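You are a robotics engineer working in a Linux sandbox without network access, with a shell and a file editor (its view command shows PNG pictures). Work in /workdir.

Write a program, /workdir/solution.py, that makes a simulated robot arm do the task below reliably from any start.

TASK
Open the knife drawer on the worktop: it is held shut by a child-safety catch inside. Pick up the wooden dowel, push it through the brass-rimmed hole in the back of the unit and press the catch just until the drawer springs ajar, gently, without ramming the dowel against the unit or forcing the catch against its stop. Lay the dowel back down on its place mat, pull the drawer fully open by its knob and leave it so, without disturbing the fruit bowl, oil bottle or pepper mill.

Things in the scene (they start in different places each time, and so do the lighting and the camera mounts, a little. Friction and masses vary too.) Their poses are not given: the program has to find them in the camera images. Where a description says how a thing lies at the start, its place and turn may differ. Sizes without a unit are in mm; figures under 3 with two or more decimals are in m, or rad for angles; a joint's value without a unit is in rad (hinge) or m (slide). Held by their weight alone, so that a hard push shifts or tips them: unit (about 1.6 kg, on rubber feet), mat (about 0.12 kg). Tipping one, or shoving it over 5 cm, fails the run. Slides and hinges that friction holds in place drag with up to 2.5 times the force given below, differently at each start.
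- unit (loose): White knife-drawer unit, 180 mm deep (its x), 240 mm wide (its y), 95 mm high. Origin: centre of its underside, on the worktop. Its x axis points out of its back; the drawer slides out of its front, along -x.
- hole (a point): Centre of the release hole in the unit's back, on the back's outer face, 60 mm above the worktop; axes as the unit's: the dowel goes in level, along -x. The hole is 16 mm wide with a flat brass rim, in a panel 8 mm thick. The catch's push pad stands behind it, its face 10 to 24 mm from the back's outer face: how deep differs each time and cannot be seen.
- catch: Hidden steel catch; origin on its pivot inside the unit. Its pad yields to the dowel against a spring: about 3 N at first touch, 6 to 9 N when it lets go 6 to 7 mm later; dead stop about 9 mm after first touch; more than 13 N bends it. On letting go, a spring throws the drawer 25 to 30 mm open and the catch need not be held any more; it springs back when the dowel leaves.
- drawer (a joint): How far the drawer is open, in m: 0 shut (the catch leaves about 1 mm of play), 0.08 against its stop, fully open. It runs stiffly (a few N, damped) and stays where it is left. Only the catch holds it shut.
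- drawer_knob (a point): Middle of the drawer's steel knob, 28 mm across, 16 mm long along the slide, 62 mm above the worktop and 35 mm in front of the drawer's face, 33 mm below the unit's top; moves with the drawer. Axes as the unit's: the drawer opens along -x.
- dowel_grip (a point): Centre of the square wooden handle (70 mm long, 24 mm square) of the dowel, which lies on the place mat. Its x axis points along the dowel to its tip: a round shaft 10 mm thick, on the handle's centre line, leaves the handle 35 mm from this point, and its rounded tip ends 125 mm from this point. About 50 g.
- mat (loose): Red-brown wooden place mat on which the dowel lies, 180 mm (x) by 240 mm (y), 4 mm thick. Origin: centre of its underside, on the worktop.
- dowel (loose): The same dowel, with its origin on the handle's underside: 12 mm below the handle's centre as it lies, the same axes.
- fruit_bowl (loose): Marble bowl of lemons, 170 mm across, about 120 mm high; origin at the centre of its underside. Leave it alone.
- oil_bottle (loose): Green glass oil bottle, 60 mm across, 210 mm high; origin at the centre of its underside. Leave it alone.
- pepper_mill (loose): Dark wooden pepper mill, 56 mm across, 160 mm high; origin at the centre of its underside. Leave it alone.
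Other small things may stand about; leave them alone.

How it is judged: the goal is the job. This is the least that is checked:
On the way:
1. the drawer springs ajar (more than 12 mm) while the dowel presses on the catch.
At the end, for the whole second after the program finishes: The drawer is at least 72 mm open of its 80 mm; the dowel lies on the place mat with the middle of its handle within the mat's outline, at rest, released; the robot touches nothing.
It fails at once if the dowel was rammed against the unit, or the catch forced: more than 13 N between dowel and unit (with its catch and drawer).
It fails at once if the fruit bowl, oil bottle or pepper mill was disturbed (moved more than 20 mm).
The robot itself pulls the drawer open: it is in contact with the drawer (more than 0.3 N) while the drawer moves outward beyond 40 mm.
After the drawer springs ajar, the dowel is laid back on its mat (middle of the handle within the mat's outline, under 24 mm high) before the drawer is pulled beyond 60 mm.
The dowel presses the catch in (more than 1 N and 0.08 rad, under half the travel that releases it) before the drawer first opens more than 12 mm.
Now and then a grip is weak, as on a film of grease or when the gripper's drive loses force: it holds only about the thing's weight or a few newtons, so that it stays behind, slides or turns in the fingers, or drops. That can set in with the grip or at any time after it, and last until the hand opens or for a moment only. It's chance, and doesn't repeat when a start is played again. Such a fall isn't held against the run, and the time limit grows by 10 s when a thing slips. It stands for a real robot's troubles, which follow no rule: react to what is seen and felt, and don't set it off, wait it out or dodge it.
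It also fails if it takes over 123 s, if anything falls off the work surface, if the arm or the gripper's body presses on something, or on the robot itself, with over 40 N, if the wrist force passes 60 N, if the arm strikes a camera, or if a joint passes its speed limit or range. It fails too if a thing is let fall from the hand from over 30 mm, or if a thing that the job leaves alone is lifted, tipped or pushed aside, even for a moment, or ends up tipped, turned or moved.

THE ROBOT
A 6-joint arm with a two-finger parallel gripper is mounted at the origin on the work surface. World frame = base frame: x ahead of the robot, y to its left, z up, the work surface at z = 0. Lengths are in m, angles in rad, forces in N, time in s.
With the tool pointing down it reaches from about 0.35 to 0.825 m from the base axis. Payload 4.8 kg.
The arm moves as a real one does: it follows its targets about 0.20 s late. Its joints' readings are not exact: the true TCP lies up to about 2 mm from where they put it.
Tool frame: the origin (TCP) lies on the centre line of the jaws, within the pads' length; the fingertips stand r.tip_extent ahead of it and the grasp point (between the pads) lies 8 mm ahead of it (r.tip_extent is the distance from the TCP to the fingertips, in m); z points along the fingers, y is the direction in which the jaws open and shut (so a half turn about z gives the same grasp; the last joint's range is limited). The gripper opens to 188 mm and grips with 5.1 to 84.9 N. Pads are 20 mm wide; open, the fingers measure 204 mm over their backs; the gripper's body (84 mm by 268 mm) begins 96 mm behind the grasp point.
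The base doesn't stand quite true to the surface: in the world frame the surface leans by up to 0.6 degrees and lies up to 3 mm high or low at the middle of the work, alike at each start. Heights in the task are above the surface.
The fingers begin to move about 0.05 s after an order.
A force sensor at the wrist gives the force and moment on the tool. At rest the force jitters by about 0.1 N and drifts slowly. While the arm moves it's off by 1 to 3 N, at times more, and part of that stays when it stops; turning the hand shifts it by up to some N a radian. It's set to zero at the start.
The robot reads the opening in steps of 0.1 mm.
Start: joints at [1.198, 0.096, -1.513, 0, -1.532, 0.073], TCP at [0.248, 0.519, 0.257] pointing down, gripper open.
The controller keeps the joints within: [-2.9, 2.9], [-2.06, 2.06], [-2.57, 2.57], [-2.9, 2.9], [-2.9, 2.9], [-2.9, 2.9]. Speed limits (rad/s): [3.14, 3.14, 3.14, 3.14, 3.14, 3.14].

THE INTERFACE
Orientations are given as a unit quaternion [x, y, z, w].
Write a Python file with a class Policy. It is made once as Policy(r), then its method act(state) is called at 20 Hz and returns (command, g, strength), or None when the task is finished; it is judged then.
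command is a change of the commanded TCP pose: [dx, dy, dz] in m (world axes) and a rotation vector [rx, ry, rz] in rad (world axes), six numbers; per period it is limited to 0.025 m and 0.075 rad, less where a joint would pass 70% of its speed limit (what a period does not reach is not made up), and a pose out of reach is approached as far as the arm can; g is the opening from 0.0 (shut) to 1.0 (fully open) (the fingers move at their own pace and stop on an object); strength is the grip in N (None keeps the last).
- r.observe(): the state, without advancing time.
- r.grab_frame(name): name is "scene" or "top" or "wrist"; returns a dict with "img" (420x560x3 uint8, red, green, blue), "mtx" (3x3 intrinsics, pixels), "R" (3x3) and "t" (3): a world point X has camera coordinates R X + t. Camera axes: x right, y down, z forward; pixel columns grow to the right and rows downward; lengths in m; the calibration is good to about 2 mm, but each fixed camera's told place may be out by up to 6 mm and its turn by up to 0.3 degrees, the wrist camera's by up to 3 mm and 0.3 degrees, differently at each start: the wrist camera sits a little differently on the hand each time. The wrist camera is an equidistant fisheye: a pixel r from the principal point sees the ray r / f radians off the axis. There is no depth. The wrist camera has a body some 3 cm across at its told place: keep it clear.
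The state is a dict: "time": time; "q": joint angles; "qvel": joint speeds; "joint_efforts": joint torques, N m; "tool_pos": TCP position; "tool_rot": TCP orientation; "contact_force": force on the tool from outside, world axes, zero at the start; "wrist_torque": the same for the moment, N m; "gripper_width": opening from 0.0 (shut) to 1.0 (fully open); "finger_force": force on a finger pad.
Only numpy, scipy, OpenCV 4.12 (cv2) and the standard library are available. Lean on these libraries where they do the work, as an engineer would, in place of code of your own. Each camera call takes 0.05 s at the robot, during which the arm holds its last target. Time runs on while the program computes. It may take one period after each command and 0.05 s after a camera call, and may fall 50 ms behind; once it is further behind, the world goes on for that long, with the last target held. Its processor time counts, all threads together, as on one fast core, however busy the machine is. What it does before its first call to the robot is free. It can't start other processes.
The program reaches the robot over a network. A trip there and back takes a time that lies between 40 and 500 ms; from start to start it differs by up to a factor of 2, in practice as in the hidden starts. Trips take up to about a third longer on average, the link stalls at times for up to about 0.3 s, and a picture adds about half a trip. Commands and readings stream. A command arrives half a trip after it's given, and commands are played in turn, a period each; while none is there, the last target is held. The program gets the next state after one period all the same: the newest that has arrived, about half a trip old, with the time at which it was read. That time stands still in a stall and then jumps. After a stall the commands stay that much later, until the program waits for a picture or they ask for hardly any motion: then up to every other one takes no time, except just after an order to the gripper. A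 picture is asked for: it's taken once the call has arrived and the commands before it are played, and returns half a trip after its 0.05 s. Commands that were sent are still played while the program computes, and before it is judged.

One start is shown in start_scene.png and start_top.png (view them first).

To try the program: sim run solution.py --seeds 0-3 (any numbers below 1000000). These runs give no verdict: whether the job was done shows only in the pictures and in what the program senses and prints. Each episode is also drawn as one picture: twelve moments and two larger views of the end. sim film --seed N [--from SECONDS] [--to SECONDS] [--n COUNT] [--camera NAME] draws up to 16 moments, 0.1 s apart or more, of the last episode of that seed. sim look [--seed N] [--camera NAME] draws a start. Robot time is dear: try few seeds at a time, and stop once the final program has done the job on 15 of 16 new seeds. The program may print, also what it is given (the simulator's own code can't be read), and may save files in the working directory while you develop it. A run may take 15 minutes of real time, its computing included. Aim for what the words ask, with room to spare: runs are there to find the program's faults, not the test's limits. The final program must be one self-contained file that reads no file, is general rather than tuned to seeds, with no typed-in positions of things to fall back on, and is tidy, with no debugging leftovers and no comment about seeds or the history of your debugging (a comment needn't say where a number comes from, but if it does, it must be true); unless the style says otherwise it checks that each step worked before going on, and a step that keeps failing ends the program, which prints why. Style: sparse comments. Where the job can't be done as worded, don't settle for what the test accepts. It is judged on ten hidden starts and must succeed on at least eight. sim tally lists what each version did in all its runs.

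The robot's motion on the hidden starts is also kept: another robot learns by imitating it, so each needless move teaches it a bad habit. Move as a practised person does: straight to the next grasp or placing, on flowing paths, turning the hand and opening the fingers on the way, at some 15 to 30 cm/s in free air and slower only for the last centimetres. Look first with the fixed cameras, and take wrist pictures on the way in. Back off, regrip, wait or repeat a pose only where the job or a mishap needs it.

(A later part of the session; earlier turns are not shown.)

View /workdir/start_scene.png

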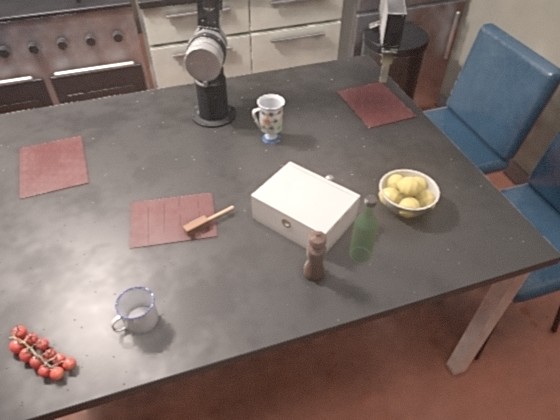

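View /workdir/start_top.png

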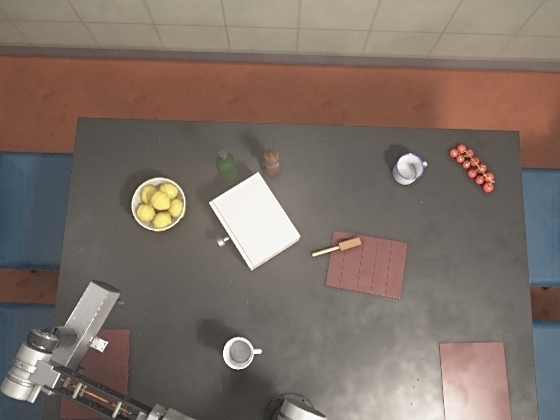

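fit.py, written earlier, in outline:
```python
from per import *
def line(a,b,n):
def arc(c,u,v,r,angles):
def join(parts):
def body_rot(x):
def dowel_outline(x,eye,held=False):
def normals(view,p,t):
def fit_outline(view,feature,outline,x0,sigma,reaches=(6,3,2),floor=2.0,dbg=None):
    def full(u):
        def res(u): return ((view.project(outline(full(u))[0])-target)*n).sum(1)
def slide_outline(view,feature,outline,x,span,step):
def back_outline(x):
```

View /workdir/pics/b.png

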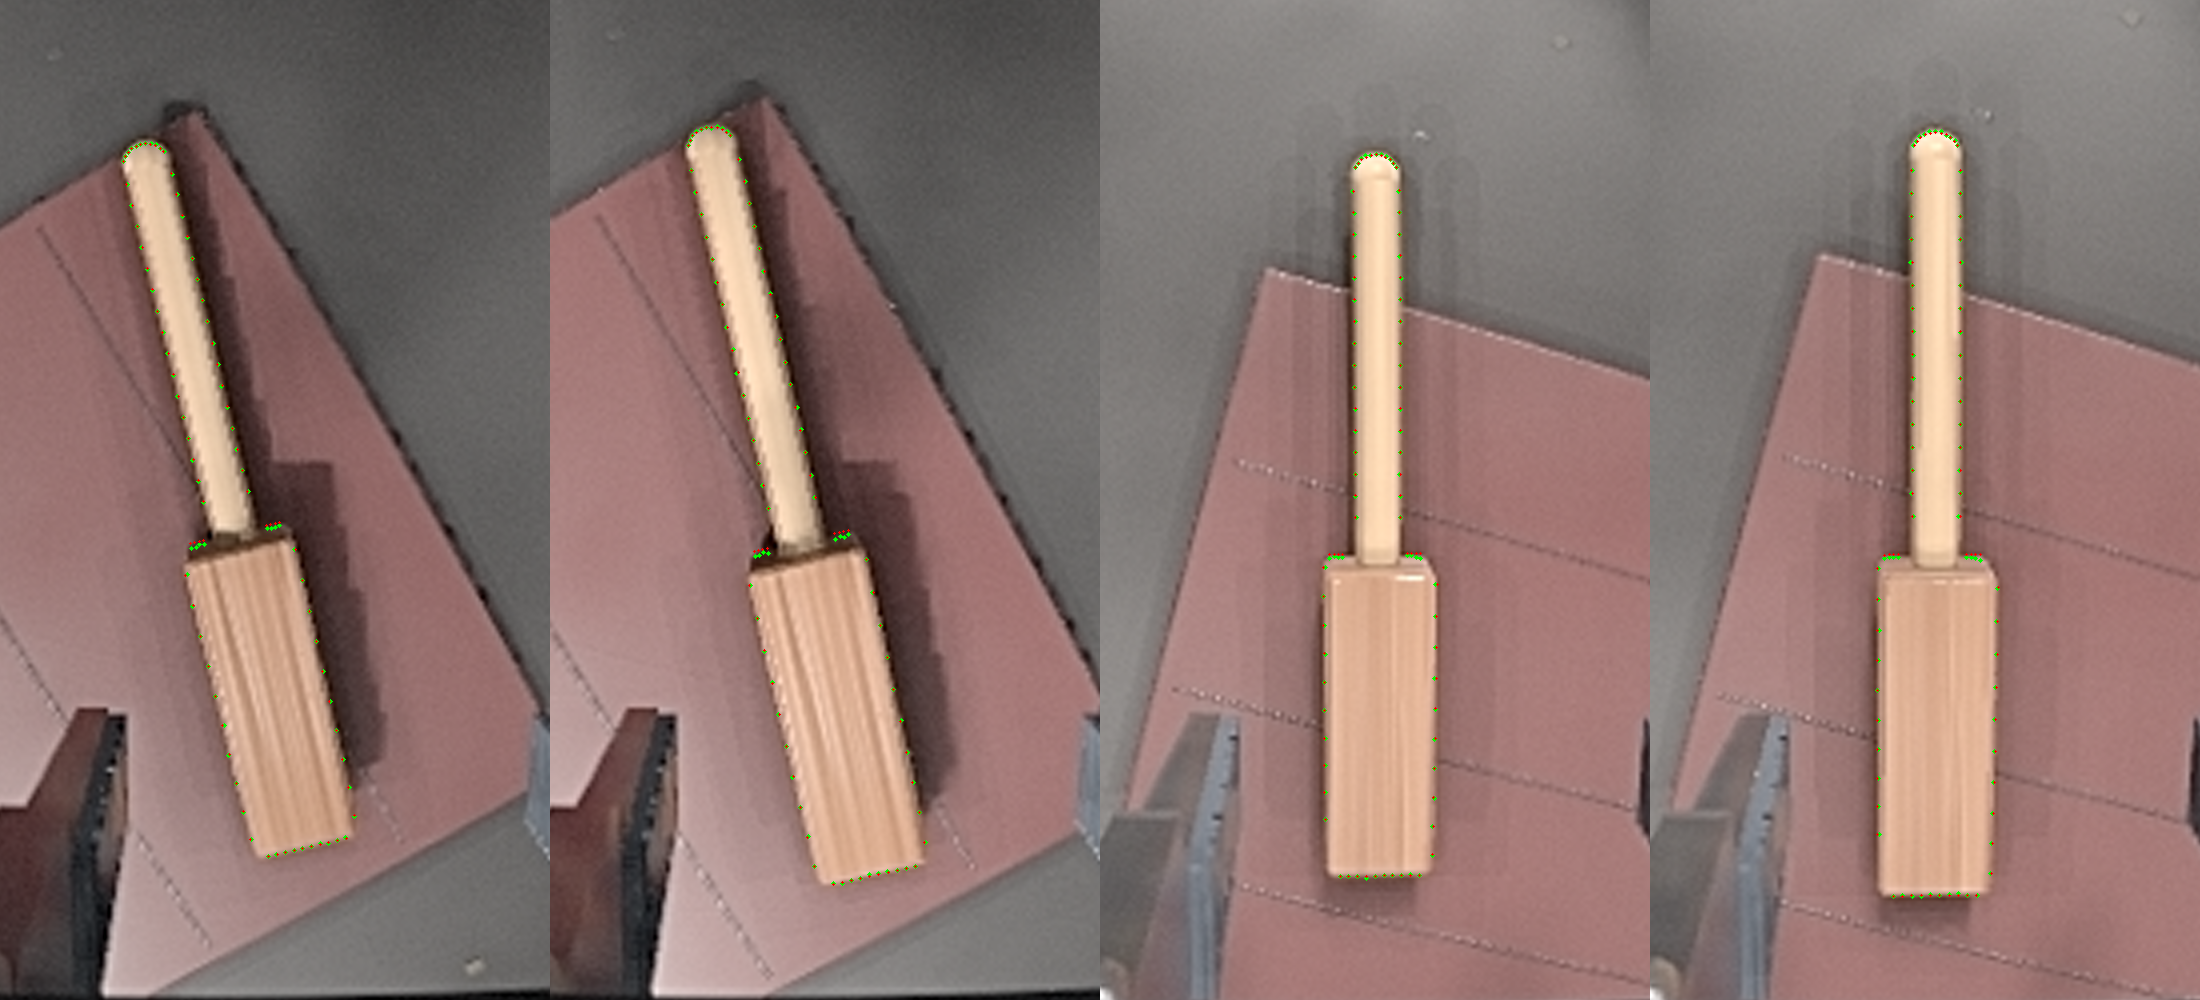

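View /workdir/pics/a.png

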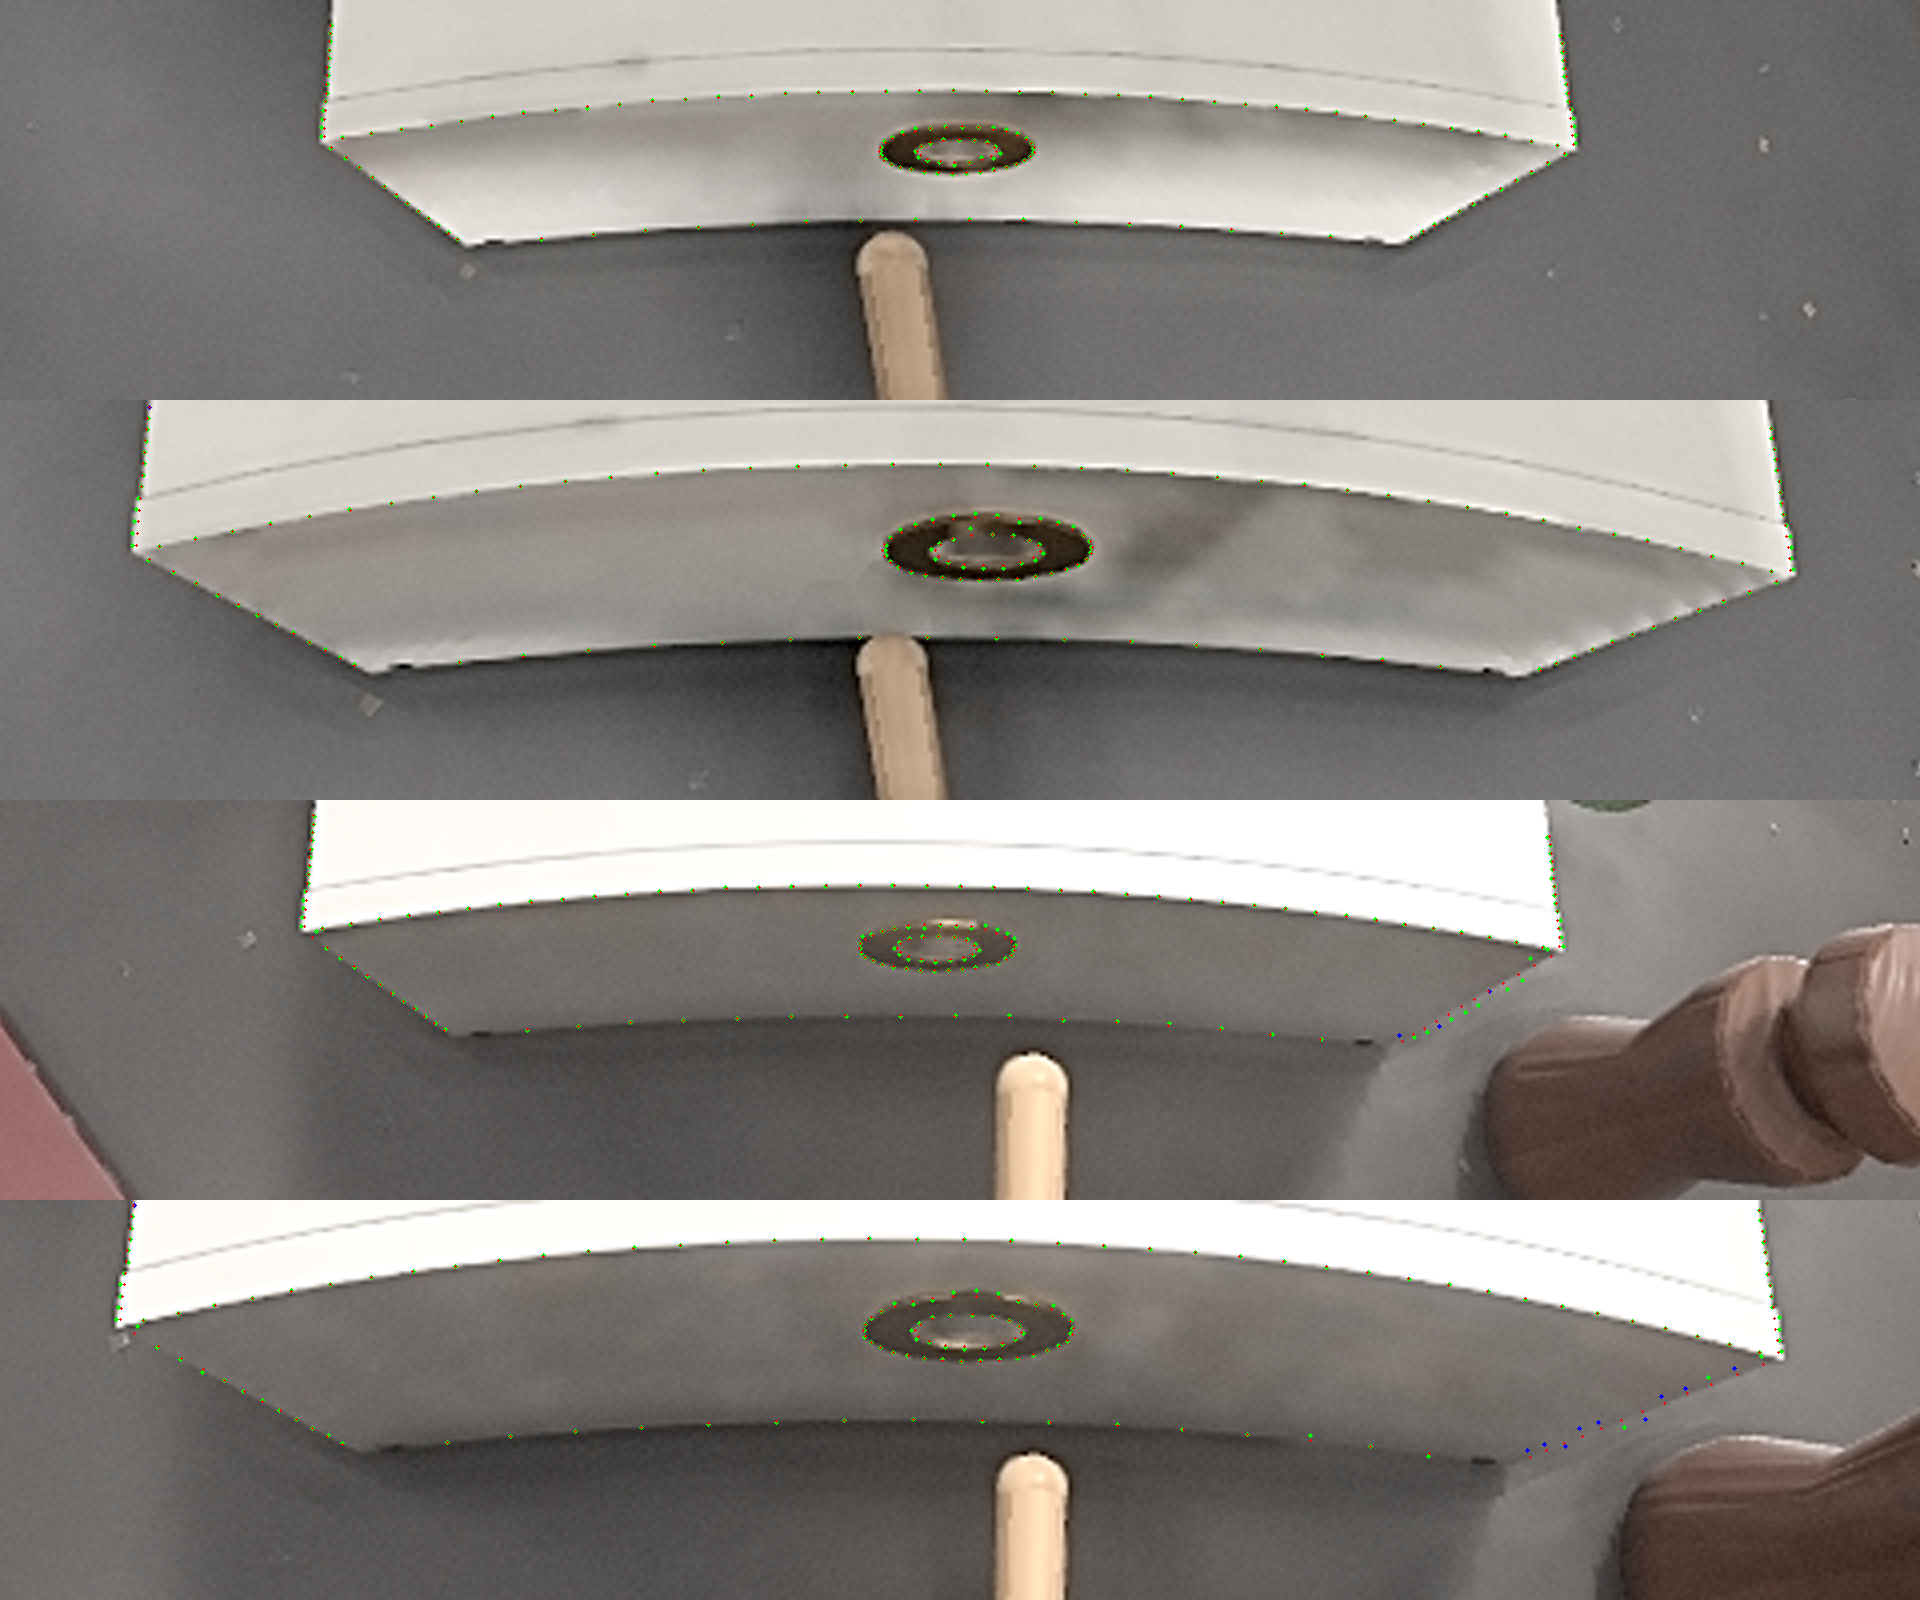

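```bash
cd /workdir; cat >> fit.py <<'E'
def rounded(part,eye,r):
    p,t=part; n=np.cross(t,eye-p)
    return p+r*n/np.linalg.norm(n,axis=1,keepdims=True),t
def dowel_outline2(x,eye,held=False,r=0.002):
    R=body_rot(x); e=R.T@(eye-x[:3])
    tip=0.12*X
    side=np.cross(e-tip,X); side/=np.linalg.norm(side)
    fwd=np.cross(side,e-tip); fwd/=np.linalg.norm(fwd)
    h,l=0.012-r,0.035-r
    zf,zb,zl,zr=np.where([e[0]>l,e[0]<-l,e[1]>h,e[1]<-h],-h,h)
    x0,n=(0.024,4) if held else (-0.03,10)
    box=[line([l,-0.010,zf],[l,-0.0075,zf],4),line([l,0.0075,zf],[l,0.010,zf],4),line([x0,-h,zr],[0.032,-h,zr],n),line([0.032,h,zl],[x0,h,zl],n)]
    if not held: box.append(line([-l,0.009,zb],[-l,-0.009,zb],10))
    p,t=join([rounded(join([line(0.045*X,0.117*X,16),line(0.117*X,0.045*X,16)]),e,0.005),arc(tip,fwd,side,0.005,np.linspace(-1.1,1.1,11)),rounded(join(box),e,r)])
    return x[:3]+p@R.T,t@R.T
def rect_outline(x,a,b,n=20):
    c=np.array([[a,-b,0],[a,b,0],[-a,b,0],[-a,-b,0],[a,-b,0]])
    p,t=join([line(.95*c[i]+.05*c[i+1],.05*c[i]+.95*c[i+1],n) for i in range(4)]);R=body_rot(x)
    return x[:3]+p@R.T,t@R.T
def find_mat(top,d):
    plan=Plan(top,0.004,d[:2]-0.3,d[:2]+0.3,0.004)
    r,g,b=cv2.split(plan.img)
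    red=np.clip((r-g-6)/12,0,1)
    best=(-9,)
    for yaw in np.radians(np.arange(-90,90,5)):
        u=np.abs(np.dstack(np.meshgrid(*[np.arange(-41,42)*plan.step]*2))@turn(yaw)[:2,:2])
        out=(u-[0.09,0.12]).max(2)
        inner,rim=out<0,(out>0)&(out<0.016)
        s=cv2.filter2D(red,-1,(inner/inner.sum()-0.5*rim/rim.sum()).astype('f4'))
        s[(np.abs((plan.points-d)@turn(yaw))[...,:2]>[0.1,0.13]).any(2)]=-1
        if s.max()>best[0]: best=(s.max(),plan.points[np.unravel_index(s.argmax(),s.shape)],yaw)
    return best
E
cat > v.py <<'E'
import pickle,sys,time
from fit import *
np.set_printoptions(precision=2,suppress=True,linewidth=200)
CR=np.array([[-0.0007,-0.9781,-0.2081],[1,-0.0006,-0.0005],[0.0004,-0.2081,0.9781]]);CP=np.array([0.0659,-0.0193,-0.1833])
for n in ('609','608'):
    log,fr=pickle.load(open(f'data/ex1_{n}.pkl','rb'))
    top=View(fr[0][2]);u,uy=find_unit(top)[:2];_,d,dy,_=find_dowel(top);t=time.time();m=find_mat(top,d);print(m,time.time()-t)
    for tag,c,f,st,pose in fr:
        if c!='wrist':continue
        v=View(f,True); gb=v.img[...,1]-v.img[...,2]; rg=v.img[...,0]-v.img[...,1]
        Rt=v.R.T@CR.T; tp=v.eye-Rt@CP
        if tag in('hover','down','z','lift'):
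            o=lambda x:rect_outline(x,.09,.12,40)
            x=slide_outline(v,rg,o,[*m[1],m[2],0,0],0.02,0.002)
            x,q=fit_outline(v,rg,o,x,[.01,.01,.01,.1,0.005,0.005],reaches=(10,6,3,2),floor=8);print(tag,'MAT',x[:3]*1000,np.degrees(x[3:]),round(q,2))
        if tag in('hover','down','z'):
          for r in (0.001,0.002,0.003):
            o=lambda x:dowel_outline2(x,v.eye,tag!='hover',r)
            x=slide_outline(v,gb,o,[*d[:2],0.016,dy,0,0],0.02,0.002)
            dbg=[];x,q=fit_outline(v,gb,o,x,[.01,.01,.01,.1,0,0],dbg=dbg);_,nn=normals(v,*o(x));e=((dbg[1]-dbg[0])*nn).sum(1)
            print(tag,r,x[:3]*1000,np.degrees(x[3:]),round(q,2),np.array([z.mean() for z in np.split(e,[32,43,51,71 if tag=='hover' else 58])]))
E
python3 v.py
```

```text
(np.float32(0.88430023), array([ 0.42, -0.27,  0.  ]), np.float64(-0.17453292519943295)) 0.13713431358337402
hover MAT [ 421.82 -281.41    6.26] [-10.84  -0.05   0.02] 0.75
hover 0.001 [ 465.8  -221.21   18.1 ] [151.96   0.     0.  ] 0.96 [-0.04 -0.06  0.86 -0.06  0.09]
hover 0.002 [ 465.89 -221.28   18.71] [151.94   0.     0.  ] 0.99 [-0.03 -0.08  0.81 -0.08  0.11]
hover 0.003 [ 465.99 -221.31   19.26] [151.94   0.     0.  ] 1.0 [-0.01 -0.07  0.58 -0.1   0.13]
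hover MAT [ 421.81 -281.37    6.24] [-10.86  -0.1    0.04] 0.71
hover 0.001 [ 465.69 -221.08   18.34] [151.93   0.     0.  ] 0.95 [-0.06 -0.04  0.97 -0.04  0.1 ]
hover 0.002 [ 465.77 -221.12   18.95] [151.93   0.     0.  ] 0.94 [-0.05 -0.03  0.86 -0.06  0.11]
hover 0.003 [ 465.86 -221.18   19.51] [151.92   0.     0.  ] 0.96 [-0.05 -0.03  0.85 -0.07  0.12]
down MAT [ 421.84 -280.96    6.06] [-10.81  -0.07   0.01] 0.54
down 0.001 [ 465.77 -220.73   20.03] [151.91   0.     0.  ] 1.0 [ 0.03 -0.03  0.04  0.19 -0.02]
down 0.002 [ 465.68 -220.66   19.74] [151.93   0.     0.  ] 1.0 [ 0.02  0.    0.    0.07 -0.05]
down 0.003 [ 465.6  -220.58   19.38] [151.94   0.     0.  ] 1.0 [ 0.03  0.02  0.   -0.05 -0.31]
z MAT [ 421.82 -280.95    6.02] [-10.8   -0.01   0.  ] 0.52
z 0.001 [ 465.71 -220.72   19.69] [151.85   0.     0.  ] 1.0 [ 0.06 -0.03 -0.02  0.05 -0.21]
z 0.002 [ 465.61 -220.67   19.39] [151.84   0.     0.  ] 1.0 [ 0.04 -0.01 -0.05 -0.04 -0.19]
z 0.003 [ 465.53 -220.62   19.07] [151.85   0.     0.  ] 1.0 [ 0.03  0.01 -0.07 -0.2  -0.07]
lift MAT [ 421.87 -281.39    6.25] [-10.87  -0.04  -0.06] 0.63
(np.float32(0.86995715), array([ 0.49, -0.27,  0.  ]), np.float64(-0.2617993877991494)) 0.13413667678833008
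hover MAT [ 482.09 -269.62    6.46] [-13.99  -0.02   0.09] 0.46
hover 0.001 [ 451.99 -231.8    17.95] [91.92  0.    0.  ] 1.0 [ 0.09 -0.12  0.53  0.13  0.07]
hover 0.002 [ 452.   -231.84   18.59] [91.96  0.    0.  ] 1.0 [ 0.1  -0.09  0.33  0.12  0.01]
hover 0.003 [ 452.04 -231.9    19.26] [92.  0.  0.] 1.0 [ 0.11 -0.1   0.22  0.11  0.04]
hover MAT [ 482.02 -269.62    6.56] [-14.    -0.01   0.04] 0.46
hover 0.001 [ 451.96 -231.75   17.98] [91.95  0.    0.  ] 0.99 [ 0.06 -0.16  0.54  0.19  0.1 ]
hover 0.002 [ 451.93 -231.79   18.62] [91.96  0.    0.  ] 1.0 [ 0.07 -0.11  0.32  0.14  0.09]
hover 0.003 [ 451.9  -231.8    19.25] [91.96  0.    0.  ] 1.0 [ 0.08 -0.04  0.15  0.08  0.03]
down MAT [ 481.92 -269.74    6.58] [-13.95  -0.04   0.07] 0.45
down 0.001 [ 451.47 -231.85   19.21] [91.89  0.    0.  ] 1.0 [ 0.14 -0.05  0.16  0.47  0.54]
down 0.002 [ 451.58 -231.78   18.94] [91.93  0.    0.  ] 1.0 [ 0.14 -0.04  0.11  0.32  0.64]
down 0.003 [ 451.65 -231.67   18.53] [91.96  0.    0.  ] 1.0 [ 0.13 -0.03  0.1   0.26  0.59]
z MAT [ 481.87 -269.7     6.59] [-13.98  -0.04   0.08] 0.47
z 0.001 [ 451.47 -231.92   19.54] [91.88  0.    0.  ] 1.0 [ 0.12 -0.04  0.15  0.46  0.46]
z 0.002 [ 451.54 -231.81   19.15] [91.9  0.   0. ] 1.0 [ 0.11 -0.03  0.16  0.4   0.35]
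z 0.003 [ 451.61 -231.75   18.94] [91.93  0.    0.  ] 1.0 [ 0.1  -0.02  0.1   0.25  0.15]
lift MAT [ 482.13 -269.62    6.64] [-13.97  -0.01   0.1 ] 0.54
```

```bash
cd /workdir; cat > solution.py <<'E'
"""Release the knife drawer's catch with the dowel, lay the dowel back, pull the drawer open.

A pose is [x, y, z, yaw, pitch, roll]. The hand's frame has its origin at the TCP, x towards
the wrist camera's side and z from the fingers up to the wrist.
"""
import itertools

import cv2
import numpy as np
from scipy.interpolate import BSpline
from scipy.spatial.transform import Rotation

cv2.setNumThreads(1)
X, Y, Z = np.eye(3)

DT = 0.05
START_TCP = (0.248, 0.519, 0.257)
FULL_OPENING = 0.188
SHOULDER_OFFSET = 0.042
WRIST_LIMIT = 2.86
SPEED, TURN_RATE, ACCELERATION = 0.28, 1.3, 0.6
GRIP, LIGHT_GRIP = 40.0, 6.0

UNIT_HALF_DEPTH, UNIT_HALF_WIDTH, UNIT_HEIGHT = 0.09, 0.12, 0.095
HOLE_HEIGHT, RIM_RADIUS = 0.06, 0.016
PAD_DEEPEST, CATCH_TRAVEL = 0.024, 0.007
KNOB_REACH, KNOB_HEIGHT, DRAWER_TRAVEL, DRAWER_PANEL = 0.035, 0.062, 0.08, 0.012
HANDLE_HALF_LENGTH, HANDLE_HALF_WIDTH, SHAFT_RADIUS, TIP = 0.035, 0.012, 0.005, 0.125
MAT_HALF_SIZE, MAT_HEIGHT = np.array([0.09, 0.12]), 0.004
GRASP_ON_DOWEL = np.array([0.014, 0.0, 0.012])
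WORK_AREA = (0.2, -0.7), (0.92, 0.65)


class Mishap(Exception):
    """A step went wrong and may be tried again."""


class GiveUp(Exception):
    """The job cannot be finished."""


# Geometry

def heading(yaw):
    return np.array([np.cos(yaw), np.sin(yaw), 0.0])


def wrap(angle):
    return (angle + np.pi) % (2 * np.pi) - np.pi


def level(position, yaw):
    return np.r_[position, yaw, 0.0, 0.0]


def shifted(pose, offset):
    return pose + np.r_[offset, 0.0, 0.0, 0.0]


def rotation(pose):
    return Rotation.from_euler("ZYX", pose[..., 3:6])


def to_world(pose, points):
    return pose[:3] + np.asarray(points) @ rotation(pose).as_matrix().T


def to_local(pose, points):
    return (points - pose[:3]) @ rotation(pose).as_matrix()


def compose(a, b):
    return np.r_[to_world(a, b[:3]), (rotation(a) * rotation(b)).as_euler("ZYX")]


def inverse(pose):
    return np.r_[to_local(pose, np.zeros(3)), rotation(pose).inv().as_euler("ZYX")]


def base_angle(position):
    return np.arctan2(position[1], position[0]) + np.arcsin(SHOULDER_OFFSET / np.hypot(*position[:2]))


def within_wrist_range(pose):
    """The nearest hand pose that the last joint allows, its yaw unwrapped to follow that joint."""
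    base = base_angle(pose)
    return np.r_[pose[:3], base + np.clip(wrap(pose[3] - base), -WRIST_LIMIT, WRIST_LIMIT), pose[4:]]


def curve(poses, count):
    degree = min(3, len(poses) - 1)
    knots = np.r_[np.zeros(degree), np.linspace(0, 1, len(poses) - degree + 1), np.ones(degree)]
    return BSpline(knots, np.array(poses), degree)(np.linspace(0, 1, count))


def trajectory(poses, speed, end_speed, slow_length):
    """One pose per period along the rounded path; the last slow_length is run at end_speed."""
    path = curve(poses, 400)
    step = np.diff(path, axis=0)
    ds = 1e-9 + np.maximum(np.linalg.norm(step[:, :3], axis=1),
                           np.linalg.norm(step[:, 3:], axis=1) * SPEED / TURN_RATE)
    done = np.r_[0, np.cumsum(ds)]
    left = done[-1] - done
    v = np.minimum(speed, 1e-3 + np.sqrt(2 * ACCELERATION * np.minimum(done, left)))
    v = np.minimum(v, np.sqrt(end_speed ** 2 + 2 * ACCELERATION * np.maximum(left - slow_length, 0)))
    t = np.r_[0, np.cumsum(2 * ds / (v[1:] + v[:-1]))]
    ticks = np.linspace(0, t[-1], int(t[-1] / DT) + 2)[1:]
    return np.column_stack([np.interp(ticks, t, column) for column in path.T])


# Clearance

def standing_points(foot, heights, radii):
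    z = np.linspace(0.03, heights[-1], 14)
    ring = np.array([heading(a) for a in np.linspace(0, 2 * np.pi, 12, endpoint=False)])
    return (foot + np.interp(z, heights, radii)[:, None, None] * ring + z[:, None, None] * Z).reshape(-1, 3)


def unit_points(unit, opening):
    front = -UNIT_HALF_DEPTH - opening
    x, y = np.meshgrid(np.linspace(front, UNIT_HALF_DEPTH, 12), np.linspace(-1, 1, 17) * UNIT_HALF_WIDTH)
    return to_world(unit, np.c_[x.ravel(), y.ravel(), np.full(x.size, UNIT_HEIGHT)])


def clearance(poses, points, jaws, with_dowel=False):
    """Least distance from the points to the hand, in any of the poses."""
    half = jaws / 2
    boxes = [((0, 0, 0.138), (0.042, 0.134, 0.05)),
             ((0, 0, 0.082), (0.02, half + 0.05, 0.006)),
             ((0, 0, 0.0345), (0.012, half + 0.015, 0.0535)),
             ((0.066, 0.019, 0.183), (0.02, 0.02, 0.02))]
    if with_dowel:
        boxes.append(((0.031, 0, -0.012), (0.08, 0.012, 0.012)))
    poses = np.atleast_2d(poses)
    local = (points - poses[:, None, :3]) @ rotation(poses).as_matrix()
    gaps = (np.maximum(np.abs(local - centre) - size, 0) for centre, size in boxes)
    return np.sqrt(min(np.einsum("ijk,ijk->ij", gap, gap).min() for gap in gaps))


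# Pictures

class View:
    def __init__(self, frame, fisheye):
        self.img = frame["img"].astype(np.float32)
        self.K, self.R, self.t = (np.array(frame[key], float) for key in ("mtx", "R", "t"))
        self.fisheye = fisheye
        self.eye = -self.R.T @ self.t

    def project(self, points):
        c = points @ self.R.T + self.t
        if self.fisheye:
            rho = np.hypot(c[..., :1], c[..., 1:2]) + 1e-12
            xy = c[..., :2] * np.arctan2(rho, c[..., 2:]) / rho
        else:
            xy = c[..., :2] / c[..., 2:]
        return xy * np.diag(self.K)[:2] + self.K[:2, 2]

    def sample(self, image, points):
        return cv2.remap(image, self.project(points).astype(np.float32), None, cv2.INTER_LINEAR)


def ground_grid(low, high, step, height):
    x, y = np.meshgrid(np.arange(low[0], high[0], step), np.arange(low[1], high[1], step))
    return np.dstack([x, y, np.full_like(x, height)])


def whiteness(img):
    return np.ascontiguousarray(img[..., 2])


def woodiness(img):
    return img[..., 1] - img[..., 2]


def greenness(img):
    r, g, b = cv2.split(img)
    return np.clip((g - np.maximum(r, b)) / 8, 0, 1)


def brownness(img):
    r, g, b = cv2.split(img)
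    return ((r - g > 0.12 * r) & (r - g < 0.45 * r) & (g - b > 0.045 * r) & (r < 200)).astype(np.float32)


def yellowness(img):
    r, g, b = cv2.split(img)
    return ((g - b > 40) & (r - g < 35) & (r > g - 10)).astype(np.float32)


def blobs(mask, min_area):
    """Contour, centre, length, width and direction of each blob's bounding rectangle."""
    for contour in cv2.findContours(mask, cv2.RETR_EXTERNAL, cv2.CHAIN_APPROX_NONE)[0]:
        if cv2.contourArea(contour) >= min_area:
            centre, (length, width), degrees = cv2.minAreaRect(contour)
            if length < width:
                length, width, degrees = width, length, degrees + 90
            yield contour, np.array(centre), length, width, np.radians(degrees)


# Outlines: points and tangents, with the brighter side to the left as the camera sees them

def line(a, b, count):
    a, b = np.array(a, float), np.array(b, float)
    return np.linspace(a, b, count), np.tile((b - a) / np.linalg.norm(b - a), (count, 1))


def arc(centre, u, v, radius, angles):
    cos, sin = np.cos(angles)[:, None], np.sin(angles)[:, None]
    return centre + radius * (cos * u + sin * v), cos * v - sin * u


def joined(parts):
    return tuple(np.vstack(arrays) for arrays in zip(*parts))


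def placed(outline, pose):
    matrix = rotation(pose).as_matrix()
    return pose[:3] + outline[0] @ matrix.T, outline[1] @ matrix.T


def rounded(parts, eye, radius):
    points, tangents = joined(parts)
    outward = np.cross(tangents, eye - points)
    return points + radius * outward / np.linalg.norm(outward, axis=1, keepdims=True), tangents


def dowel_outline(view, pose, held):
    """Silhouette in the dowel's frame; of a held dowel, only what shows ahead of the fingers."""
    eye, bevel = to_local(pose, view.eye), 0.002
    ball = (TIP - SHAFT_RADIUS) * X
    side = np.cross(eye - ball, X)
    ahead = np.cross(side, eye - ball)
    tip = arc(ball, ahead / np.linalg.norm(ahead), side / np.linalg.norm(side), SHAFT_RADIUS,
              np.linspace(-1.1, 1.1, 11))
    shaft = [line(0.045 * X, 0.117 * X, 16), line(0.117 * X, 0.045 * X, 16)]
    a, b = HANDLE_HALF_LENGTH - bevel, HANDLE_HALF_WIDTH - bevel
    front, butt, left, right = np.where([eye[0] > a, eye[0] < -a, eye[1] > b, eye[1] < -b], -b, b)
    start, count = (0.026, 4) if held else (-0.03, 10)
    handle = [line([a, -b, front], [a, -0.0075, front], 4), line([a, 0.0075, front], [a, b, front], 4),
              line([start, -b, right], [0.032, -b, right], count), line([0.032, b, left], [start, b, left], count)]
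    if not held:
        handle.append(line([-a, 0.009, butt], [-a, -0.009, butt], 10))
    return joined([tip, rounded(shaft, eye, SHAFT_RADIUS), rounded(handle, eye, bevel)])


def unit_top_outline(view, pose):
    """The top's edges that show against the worktop."""
    eye = to_local(pose, view.eye)
    corners = np.array([[1, -1, 1], [1, 1, 1], [-1, 1, 1], [-1, -1, 1], [1, -1, 1]])
    corners = corners * [UNIT_HALF_DEPTH, UNIT_HALF_WIDTH, UNIT_HEIGHT]
    return joined([line(0.9 * a + 0.1 * b, 0.1 * a + 0.9 * b, 20) for a, b in zip(corners, corners[1:])
                   if np.cross(b - a, eye - a)[2] > -0.02])


def unit_back_outline():
    x, w, h = UNIT_HALF_DEPTH, UNIT_HALF_WIDTH, UNIT_HEIGHT
    hole = np.array([x + 0.0007, 0, HOLE_HEIGHT])
    circle = np.linspace(0, 2 * np.pi, 32, endpoint=False)
    return joined([line([x, 0.004 - w, h], [x, w - 0.004, h], 40),
                   line([x - 0.001, w, h], [x - 0.015, w, h], 14), line([x - 0.015, -w, h], [x - 0.001, -w, h], 14),
                   line([x, -w, h - 0.004], [x, -w, 0.01], 12), line([x, w, 0.01], [x, w, h - 0.004], 12),
                   line([x, 0.02 - w, 0.002], [x, w - 0.02, 0.002], 16),
                   arc(hole, Z, Y, RIM_RADIUS, circle), arc(hole, Y, Z, 0.008, circle[::2])])


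def image_normals(view, points, tangents):
    pixels = view.project(points)
    along = view.project(points + 1e-4 * tangents) - pixels
    return pixels, along[:, ::-1] * [1, -1] / np.linalg.norm(along, axis=1, keepdims=True)


def edge_scores(view, feature, outline, shifts):
    """How well the outline matches the picture's edges after each shift, from -1 to 1."""
    normals = image_normals(view, *outline)[1]
    pixels = view.project(outline[0] + shifts[:, None])
    smooth = cv2.GaussianBlur(feature, (0, 0), 1.0)
    bright, dark = (cv2.remap(smooth, (pixels + side * normals).astype(np.float32), None, cv2.INTER_LINEAR,
                              borderMode=cv2.BORDER_REPLICATE) for side in (1.5, -1.5))
    return np.tanh((bright - dark) / 25).mean(1)


def slide_outline(view, feature, outline, pose, span):
    shifts = ground_grid((-span, -span), (span + 1e-4, span + 1e-4), 0.002, 0.0).reshape(-1, 3)
    return shifted(pose, shifts[edge_scores(view, feature, placed(outline, pose), shifts).argmax()])


def nearest_edges(feature, pixels, normals, reach):
    offsets = np.arange(-reach - 1, reach + 1.01, 0.25)
    grid = (pixels[:, None] + offsets[:, None] * normals[:, None]).astype(np.float32)
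    profile = cv2.remap(feature, grid, None, cv2.INTER_CUBIC, borderMode=cv2.BORDER_REPLICATE)
    rise, offsets = profile[:, 8:] - profile[:, :-8], offsets[4:-4]
    best = (rise * np.exp(-0.5 * (offsets / reach) ** 2)).argmax(1)[:, None]
    peak = np.take_along_axis(rise, best, 1)
    weights = np.maximum(rise - 0.6 * peak, 0) * (np.abs(offsets - offsets[best]) <= 1.5) + 1e-9
    return pixels + (weights @ offsets / weights.sum(1))[:, None] * normals, peak[:, 0]


def fit_outline(view, feature, outline, guess, spread, reaches=(6, 3, 2)):
    """Robust fit of a pose to edges, spread being the guess's uncertainty. Also gives the share of edges matched."""
    spread, u = np.array(spread), np.zeros(6)
    for reach in reaches:
        pixels, normals = image_normals(view, *placed(outline, guess + u * spread))
        edges, contrast = nearest_edges(feature, pixels, normals, reach)
        visible = ((pixels > 2) & (pixels < np.array(feature.shape[::-1]) - 3)).all(1)
        found = visible & (contrast > 5)

        def misfit(v):
            return ((view.project(to_world(guess + v * spread, outline[0])) - edges) * normals).sum(1)

        error = misfit(u)
        jacobian = np.column_stack([(misfit(u + 1e-3 * e) - error) / 1e-3 for e in np.eye(6)])
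        for _ in range(4):
            weighted = jacobian.T * (4 * found / (1 + (error / (0.15 * reach + 0.1)) ** 2))
            u = u - np.linalg.solve(weighted @ jacobian + np.eye(6), weighted @ error + u)
            error = misfit(u)
    return guess + u * spread, (found & (np.abs(error) < 1)).sum() / max(visible.sum(), len(error) / 2)


# Finding things

def find_unit(top):
    step = 0.003
    grid = ground_grid(*WORK_AREA, step, UNIT_HEIGHT)
    white = top.sample(top.img, grid).min(2)
    disc = cv2.getStructuringElement(cv2.MORPH_ELLIPSE, (9, 9))
    candidates = []
    for threshold in range(130, 250, 15):
        mask = cv2.morphologyEx((white > threshold).astype(np.uint8), cv2.MORPH_CLOSE, np.ones((3, 3)))
        for contour, centre, length, width, angle in blobs(cv2.morphologyEx(mask, cv2.MORPH_OPEN, disc), 3000):
            misfit = abs(length * step - 2 * UNIT_HALF_WIDTH) + abs(width * step - 2 * UNIT_HALF_DEPTH)
            misfit += 0.1 * (1 - cv2.contourArea(contour) / (length * width))
            candidates.append((misfit, *(grid[0, 0, :2] + step * centre), 0.0, angle + np.pi / 2, 0.0, 0.0))
    if not candidates or min(candidates)[0] > 0.05:
        raise Mishap("the unit is not in sight")
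    knob_patch = ground_grid((-0.145, -0.02), (-0.105, 0.02), 0.002, 0.07)
    pose = np.array(min(candidates)[1:])
    pose = max(pose, pose + [0, 0, 0, np.pi, 0, 0], key=lambda p: top.sample(top.img, to_world(p, knob_patch)).std())
    return fit_outline(top, whiteness(top.img), unit_top_outline(top, pose), pose, [0.01, 0.01, 0, 0.05, 0, 0])[0]


def fit_lying_dowel(view, guess, spread, span):
    wood = woodiness(view.img)
    pose = slide_outline(view, wood, dowel_outline(view, guess, False), guess, span)
    return fit_outline(view, wood, dowel_outline(view, pose, False), pose, spread)


def find_dowel(view):
    """Rough pose of the dowel, taken to lie flat, or None."""
    step = 0.002
    grid = ground_grid(*WORK_AREA, step, 0.02)
    r, g, b = cv2.split(view.sample(view.img, grid))
    wood = np.minimum(g - b, 2 * (r - g)) / (0.5 * r + 60)
    best, best_score = None, 0.45
    for threshold in (0.07, 0.11, 0.15):
        mask = cv2.morphologyEx((wood > threshold).astype(np.uint8), cv2.MORPH_CLOSE, np.ones((3, 3)))
        for contour, centre, length, width, _ in blobs(mask, 250):
            if not (0.11 < length * step < 0.2 and width * step < 0.045):
                continue
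            m = cv2.moments(contour)
            centroid = np.array([m["m10"], m["m01"]]) / m["m00"]
            yaw = 0.5 * np.arctan2(2 * m["mu11"], m["mu20"] - m["mu02"])
            yaw += np.pi * ((centre - centroid) @ heading(yaw)[:2] < 0)
            position = np.r_[grid[0, 0, :2] + step * centroid, 0.016] - 0.026 * heading(yaw)
            pose, score = fit_lying_dowel(view, level(position, yaw), [0.01, 0.01, 0, 0.05, 0, 0], 0.01)
            if score > best_score:
                best, best_score = pose, score
        if best_score > 0.8:
            break
    return best


def find_mat(top, dowel):
    """The mat-sized red rectangle that lies under the dowel's handle."""
    step = 0.005
    grid = ground_grid(dowel[:2] - 0.3, dowel[:2] + 0.3, step, MAT_HEIGHT)
    r, g, _ = cv2.split(top.sample(top.img, grid))
    red = np.clip((r - g - 6) / 12, 0, 1)
    window = ground_grid((-0.165, -0.165), (0.166, 0.166), step, 0.0)
    best, best_score = None, 0.4
    for yaw in np.radians(np.arange(0, 180, 6)):
        axes = np.c_[heading(yaw), heading(yaw + np.pi / 2)]
        outside = (np.abs(window @ axes) - MAT_HALF_SIZE).max(2)
        face, border = outside < 0, (outside > 0) & (outside < 0.016)
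        score = cv2.filter2D(red, -1, (face / face.sum() - 0.5 * border / border.sum()).astype(np.float32))
        score[(np.abs((grid - dowel[:3]) @ axes) > MAT_HALF_SIZE + 0.01).any(2)] = 0
        if score.max() > best_score:
            best, best_score = level(grid.reshape(-1, 3)[score.argmax()], yaw), score.max()
    if best is None:
        raise Mishap("no mat shows under the dowel")
    return best


def find_standing(views, colour, heights, radius, name):
    """Foot of the upright thing that shows the colour at these heights in every view."""
    step = 0.005
    grid = ground_grid(*WORK_AREA, step, 0.0)
    score = 1.0
    for view in views:
        feature = colour(view.img)
        column = np.mean([view.sample(feature, grid + z * Z) for z in heights], axis=0)
        near, around = (cv2.GaussianBlur(column, (0, 0), k * radius / step) for k in (0.5, 2.0))
        score = score * np.maximum(near - around, 0)
    if score.max() < 0.02:
        raise Mishap(f"the {name} is not in sight")
    return grid.reshape(-1, 3)[score.argmax()]


def drawer_opening(view, unit):
    """How far the drawer's front panel stands out, and how clearly it shows."""
    x, w, h = -UNIT_HALF_DEPTH, UNIT_HALF_WIDTH, UNIT_HEIGHT
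    edge = placed(line([x, w - 0.01, h], [x, 0.01 - w, h], 60), unit)
    openings = np.arange(-0.01, DRAWER_TRAVEL + 0.015, 0.0005)
    scores = edge_scores(view, whiteness(view.img), edge, -openings[:, None] * heading(unit[3]))
    return openings, scores


class Policy:
    def __init__(self, robot):
        self.robot = robot
        self.state = self.target = None
        self.jaws, self.strength = FULL_OPENING, GRIP
        self.steps = self.run()
        self.unit = self.mat = self.dowel = self.fragile = None
        self.in_hand = self.mount = None
        self.side_error = 0.0
        self.opening = 0.0
        self.inserted = False

    def act(self, state):
        self.state = state
        if self.target is None:
            x_axis = Rotation.from_quat(state["tool_rot"]).apply(X)
            self.target = level(START_TCP, np.arctan2(x_axis[1], x_axis[0]))
        pose = next(self.steps, None)
        if pose is None:
            return None
        command = np.r_[pose[:3] - self.target[:3], (rotation(pose) * rotation(self.target).inv()).as_rotvec()]
        self.target = pose
        return command, self.jaws / FULL_OPENING, self.strength

    # Senses

    def look(self, camera):
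        view = View(self.robot.grab_frame(camera), camera == "wrist")
        self.state = self.robot.observe()
        return view

    def hand(self):
        turn = Rotation.from_quat(self.state["tool_rot"]) * Rotation.from_rotvec(np.pi * X)
        return np.r_[self.state["tool_pos"], turn.as_euler("ZYX")]

    def gap(self):
        return self.state["gripper_width"] * FULL_OPENING

    def force(self):
        return np.array(self.state["contact_force"])

    def check_dowel_held(self):
        if self.gap() < 0.02:
            raise Mishap("the dowel slipped from the fingers")

    # Motion

    def move(self, *poses, speed=SPEED, end_speed=SPEED, slow_length=0.012, watch=None):
        for pose in trajectory([self.target, *poses], speed, end_speed, slow_length):
            if watch and watch():
                return
            yield pose

    def pause(self, seconds, until=None):
        for _ in range(round(seconds / DT)):
            if until and until():
                return
            yield self.target

    def room(self, poses, jaws, with_dowel=False, opening=None):
        """Clearance as a share of the margins wanted round the unit and round the things to leave alone."""
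        unit = unit_points(self.unit, self.opening if opening is None else opening)
        return min(clearance(poses, self.fragile, jaws, with_dowel) / 0.022,
                   clearance(poses, unit, jaws, with_dowel) / 0.007)

    def travel(self, goal, rise, fall, lead=(), **pace):
        """Arch over to the goal, as low as the things in between allow."""
        start = lead[-1] if lead else self.target
        held = self.in_hand is not None
        best, best_room = None, 0.0
        for extra in np.arange(0, 0.25, 0.03):
            a, b = shifted(start, (rise + extra) * Z), shifted(goal, (fall + extra) * Z)
            a[2] = max(a[2], b[2])
            path = [*lead, (start + a) / 2, a, (a + b) / 2, b, goal]
            points = curve([self.target, *path], 30)
            ends = min(1.0, self.room(points[[0, -1]], self.jaws, held))
            room = self.room(points[len(lead) * 5:], self.jaws, held) / max(ends, 0.1)
            if room > best_room:
                best, best_room = path, room
            if room > 0.95:
                break
        if best is None:
            raise GiveUp("there is no free path for the hand")
        yield from self.move(*best, **pace)

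    def least_tilt(self, pitches, rolls, room_with):
        """The smallest tilt of the hand that leaves enough room, else the roomiest."""
        best, best_room = None, 0.2
        for tilt in sorted(itertools.product(np.radians(pitches), np.radians(rolls)), key=np.linalg.norm):
            room = room_with(*tilt)
            if room > best_room:
                best, best_room = tilt, room
            if room >= 1:
                break
        if best is None:
            raise GiveUp("there is no room for the hand")
        return best

    # The job

    def run(self):
        try:
            self.survey()
            yield from self.pick_dowel()
            yield from self.release_catch()
            yield from self.lay_down()
            yield from self.pull_drawer()
            print("done")
        except (GiveUp, Mishap) as reason:
            print(f"stopping: {reason}")

    def survey(self):
        views = self.look("top"), self.look("scene")
        self.unit, self.dowel = find_unit(views[0]), find_dowel(views[0])
        if self.dowel is None:
            raise Mishap("the dowel is not in sight")
        self.mat = find_mat(views[0], self.dowel)
        bottle = find_standing(views, greenness, (0.01, 0.05, 0.09, 0.13), 0.03, "oil bottle")
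        mill = find_standing(views, brownness, (0.01, 0.055, 0.1, 0.145), 0.028, "pepper mill")
        bowl = find_standing(views, yellowness, (0.07, 0.09), 0.07, "fruit bowl")
        self.fragile = np.vstack([standing_points(bottle, (0.135, 0.165, 0.21), (0.03, 0.015, 0.015)),
                                  standing_points(mill, (0.145, 0.16), (0.028, 0.015)),
                                  standing_points(bowl, (0.0, 0.08, 0.12), (0.05, 0.09, 0.06))])

    def pick_dowel(self):
        self.jaws, self.strength = 0.055, GRIP
        grasp = within_wrist_range(level(to_world(self.dowel, GRASP_ON_DOWEL), self.dowel[3]))
        yield from self.travel(shifted(grasp, 0.065 * Z), 0.0, 0.04)
        dowel, score = fit_lying_dowel(self.look("wrist"), self.dowel, [0.01, 0.01, 0.005, 0.1, 0, 0], 0.02)
        if score < 0.6:
            raise Mishap("the dowel is not where it was seen")
        correction = dowel[:3] - self.dowel[:3]
        self.unit, self.mat = shifted(self.unit, correction), shifted(self.mat, correction)
        self.dowel = dowel
        grasp = within_wrist_range(level(to_world(dowel, GRASP_ON_DOWEL), dowel[3]))
        yield from self.move(shifted(grasp, 0.03 * Z), grasp, end_speed=0.06)
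        yield from self.pause(0.15)
        self.jaws = 0.0
        yield from self.pause(0.35)
        view = self.look("wrist")
        hand = self.hand()
        self.mount = inverse(np.r_[view.eye, Rotation.from_matrix(view.R.T).as_euler("ZYX")])
        self.mount = compose(self.mount, hand)
        wood = woodiness(view.img)
        outline = dowel_outline(view, dowel, True)
        pose = slide_outline(view, wood, outline, dowel, 0.006)
        pose, score = fit_outline(view, wood, outline, pose, [0.005, 0.005, 0.0004, 0.05, 0, 0])
        self.in_hand = compose(inverse(hand), pose)
        self.side_error = to_world(self.in_hand, GRASP_ON_DOWEL)[1]

    def hand_in(self, view):
        return compose(np.r_[view.eye, Rotation.from_matrix(view.R.T).as_euler("ZYX")], self.mount)

    def aim(self, depth, roll, lift=0.0):
        """Hand pose that holds the dowel square to the unit, its tip this deep in the hole."""
        dowel = compose(self.unit, np.r_[UNIT_HALF_DEPTH + TIP - depth, 0, HOLE_HEIGHT + lift, np.pi, 0, roll])
        return within_wrist_range(compose(dowel, inverse(self.in_hand)))

    def release_catch(self):
        _, roll = self.least_tilt([0], range(-30, 31, 5), lambda _, roll: clearance(
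            [self.aim(depth, roll) for depth in (-0.025, 0.0, 0.033)], self.fragile, 0.024) / 0.022)
        yield from self.travel(self.aim(-0.026, roll, 0.02), 0.06, 0.01, watch=self.check_dowel_held)
        view = self.look("wrist")
        self.check_dowel_held()
        white, outline = whiteness(view.img), unit_back_outline()
        pose = slide_outline(view, white, outline, self.unit, 0.014)
        pose, score = fit_outline(view, white, outline, pose, [0.01, 0.01, 0.005, 0.05, 0.004, 0.004])
        if score < 0.55:
            raise Mishap("the hole does not show clearly")
        self.unit = pose
        yield from self.move(self.aim(-0.022, roll), self.aim(-0.014, roll), speed=0.08)
        yield from self.press(roll)

    def press(self, roll):
        entry = self.aim(0.0, roll)
        axis = -rotation(self.unit).apply(X)
        depth, free, base = -0.014, -0.014, []
        touched = False
        while not touched:
            reached = (self.hand()[:3] - entry[:3]) @ axis
            push = -self.force() @ axis
            if reached < -0.003:
                base.append(push)
            touched = reached > -0.003 and push - np.median(base[-8:]) > 1.5
            if not touched:
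                free = reached
            if free > PAD_DEEPEST + 0.004:
                raise Mishap("nothing felt")
            depth = max(depth, min(depth + 0.008 * DT, free + 0.0065))
            yield shifted(entry, depth * axis)
        if free > 0.006:
            yield from self.move(shifted(entry, (free + 0.0078) * axis), speed=0.004)
            yield from self.pause(1.5)
        self.look("top")
        self.look("scene")
        self.opening = 0.028
        yield from self.move(self.aim(-0.02, roll), speed=0.05)

    def lay_down(self):
        yaw = self.unit[3] + np.pi
        dowel = level(self.mat[:3] + HANDLE_HALF_WIDTH * Z - 0.03 * heading(yaw), yaw)
        goal = within_wrist_range(compose(dowel, inverse(self.in_hand)))
        yield from self.travel(goal, 0.0, 0.04, end_speed=0.04)
        yield from self.pause(0.2)
        self.jaws, self.in_hand = 0.055, None
        yield from self.pause(0.25)

    def knob_pose(self, opening, pitch, roll):
        knob = compose(self.unit, np.r_[-UNIT_HALF_DEPTH - KNOB_REACH - opening, 0, KNOB_HEIGHT, np.pi, pitch, roll])
        return within_wrist_range(compose(knob, level([0, -self.side_error, 0.01], 0.0)))

    def pull_drawer(self):
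        tilt = self.least_tilt(range(0, -31, -5), range(-30, 31, 10), lambda *tilt: min(
            self.room(self.knob_pose(o, *tilt), 0.05, opening=o) for o in (0.025, 0.055, DRAWER_TRAVEL)))
        grasp = self.knob_pose(self.opening, *tilt)
        yield from self.travel(compose(grasp, level([-0.015, 0, 0.07], 0.0)), 0.1, 0.02)
        self.look("wrist")
        self.look("top")
        yield from self.move(compose(grasp, level(0.04 * Z, 0.0)), grasp, end_speed=0.06)
        yield from self.pause(0.15)
        self.jaws = 0.0
        yield from self.pause(0.35)
        self.look("wrist")
        yield from self.move(self.knob_pose(0.07, *tilt), speed=0.04)
        yield from self.move(self.knob_pose(0.083, *tilt), speed=0.005)
        yield from self.pause(0.8)
        self.jaws = 0.05
        yield from self.pause(0.25)
        yield from self.move(compose(self.target, level(0.07 * Z, 0.0)))
        self.look("wrist")
        self.look("top")
        self.look("scene")
E
cat > devtail.py <<'E'

import pickle as _pk, hashlib as _hl, sys as _sys, time as _tm
np.set_printoptions(precision=4,suppress=True,linewidth=200)
_P=Policy
def _where(g):
    n=[]
    while g is not None and getattr(g,'gi_frame',None) is not None:
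        n.append(g.gi_code.co_name); g=g.gi_yieldfrom
    return '/'.join(n[1:])
class Policy(_P):
    def __init__(s,r):
        super().__init__(r); s._log=[]; s._fr=[]
    def look(s,c):
        f=s.robot.grab_frame(c); s.state=s.robot.observe()
        s._fr.append((_sys._getframe(1).f_code.co_name,c,f,s.state,s._vars()))
        return View(f,c=='wrist')
    def _vars(s): return {k:v for k,v in s.__dict__.items() if k[0]!='_' and isinstance(v,(np.ndarray,float,int,bool,tuple,type(None)))}
    def act(s,st):
        try: out=super().act(st)
        except Exception:
            import traceback; print(traceback.format_exc()); out=None
        s._log.append((_where(s.steps),s.target,s.jaws,st))
        if out is None:
            n='%d_%d'%(s._fr[0][2]['t'][0]*1e4%1e4,s._fr[0][2]['t'][1]*1e4%1e4)
            _pk.dump((s._log,s._fr,s._vars()),open(f'/workdir/data/r_{n}.pkl','wb')); print('LOG',n)
        return out
E
cat > v.py <<'E'
import pickle,time
from solution import *
np.set_printoptions(precision=3,suppress=True,linewidth=200)
for i in range(16):
    d=pickle.load(open(f'data/s{i}.pkl','rb'))
    views=View(d['top'],0),View(d['scene'],0)
    t=time.time();u=find_unit(views[0]);dw=find_dowel(views[0]);m=find_mat(views[0],dw)
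    b=find_standing(views, greenness, (0.01, 0.05, 0.09, 0.13), 0.03, "oil bottle")
    mill = find_standing(views, brownness, (0.01, 0.055, 0.1, 0.145), 0.028, "pepper mill")
    bowl = find_standing(views, yellowness, (0.07, 0.09), 0.07, "fruit bowl")
    print(i,u[[0,1,3]],dw[[0,1,3]],m[[0,1,3]],b[:2],mill[:2],bowl[:2],round(time.time()-t,2))
E
python3 v.py
```

```text
0 [ 0.567 -0.003  4.993] [ 0.539 -0.237  3.432] [ 0.574 -0.287  0.105] [0.725 0.25 ] [0.8   0.075] [0.645 0.4  ] 0.16
1 [0.574 0.208 5.249] [ 0.401 -0.277  3.065] [ 0.401 -0.217  0.   ] [0.75  0.255] [0.795 0.12 ] [0.645 0.49 ] 0.14
2 [0.644 0.088 5.454] [ 0.39  -0.391 -1.441] [ 0.42  -0.426  2.932] [0.76  0.295] [0.825 0.035] [0.65 0.44] 0.13
3 [0.464 0.065 5.234] [ 0.345 -0.363 -0.236] [ 0.355 -0.298  2.932] [0.75  0.255] [0.785 0.055] [0.66 0.44] 0.13
4 [0.597 0.165 5.338] [ 0.459 -0.482  3.437] [ 0.464 -0.407  2.932] [0.72  0.305] [0.785 0.095] [0.64  0.455] 0.15
5 [0.635 0.041 4.823] [ 0.588 -0.313  0.862] [ 0.558 -0.253  2.932] [0.68 0.29] [0.81 0.14] [0.65  0.435] 0.14
6 [0.53  0.137 5.371] [ 0.531 -0.376  2.467] [ 0.526 -0.316  0.   ] [0.74 0.23] [0.775 0.125] [0.635 0.405] 0.15
7 [ 0.495 -0.027  4.716] [ 0.522 -0.252 -0.137] [ 0.517 -0.322  0.209] [0.77 0.24] [0.765 0.085] [0.59 0.45] 0.13
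8 [0.571 0.03  4.977] [ 0.526 -0.29   3.012] [ 0.506 -0.315  0.   ] [0.72  0.265] [0.765 0.08 ] [0.595 0.44 ] 0.15
9 [0.483 0.156 5.336] [ 0.494 -0.197  0.408] [ 0.539 -0.217  0.209] [0.745 0.25 ] [0.805 0.03 ] [0.59  0.435] 0.14
10 [ 0.485 -0.022  5.322] [ 0.477 -0.368  1.239] [ 0.527 -0.393  0.209] [0.685 0.245] [0.8   0.085] [0.64  0.425] 0.13
11 [0.624 0.043 4.769] [ 0.556 -0.288  3.973] [ 0.536 -0.233  2.932] [0.765 0.26 ] [0.82 0.17] [0.62  0.395] 0.16
12 [0.61  0.028 4.719] [ 0.466 -0.216  2.649] [ 0.421 -0.276  2.932] [0.75  0.265] [0.795 0.115] [0.65  0.375] 0.16
13 [0.611 0.081 5.345] [ 0.455 -0.228  1.599] [ 0.485 -0.268  2.932] [0.75 0.21] [0.81  0.095] [0.615 0.405] 0.19
14 [0.523 0.115 5.281] [ 0.378 -0.306  3.221] [ 0.398 -0.231  0.105] [0.695 0.235] [0.78  0.065] [0.665 0.455] 0.18
15 [0.498 0.131 4.859] [ 0.502 -0.46   3.765] [ 0.527 -0.41   3.037] [0.72  0.235] [0.765 0.045] [0.615 0.435] 0.18
```

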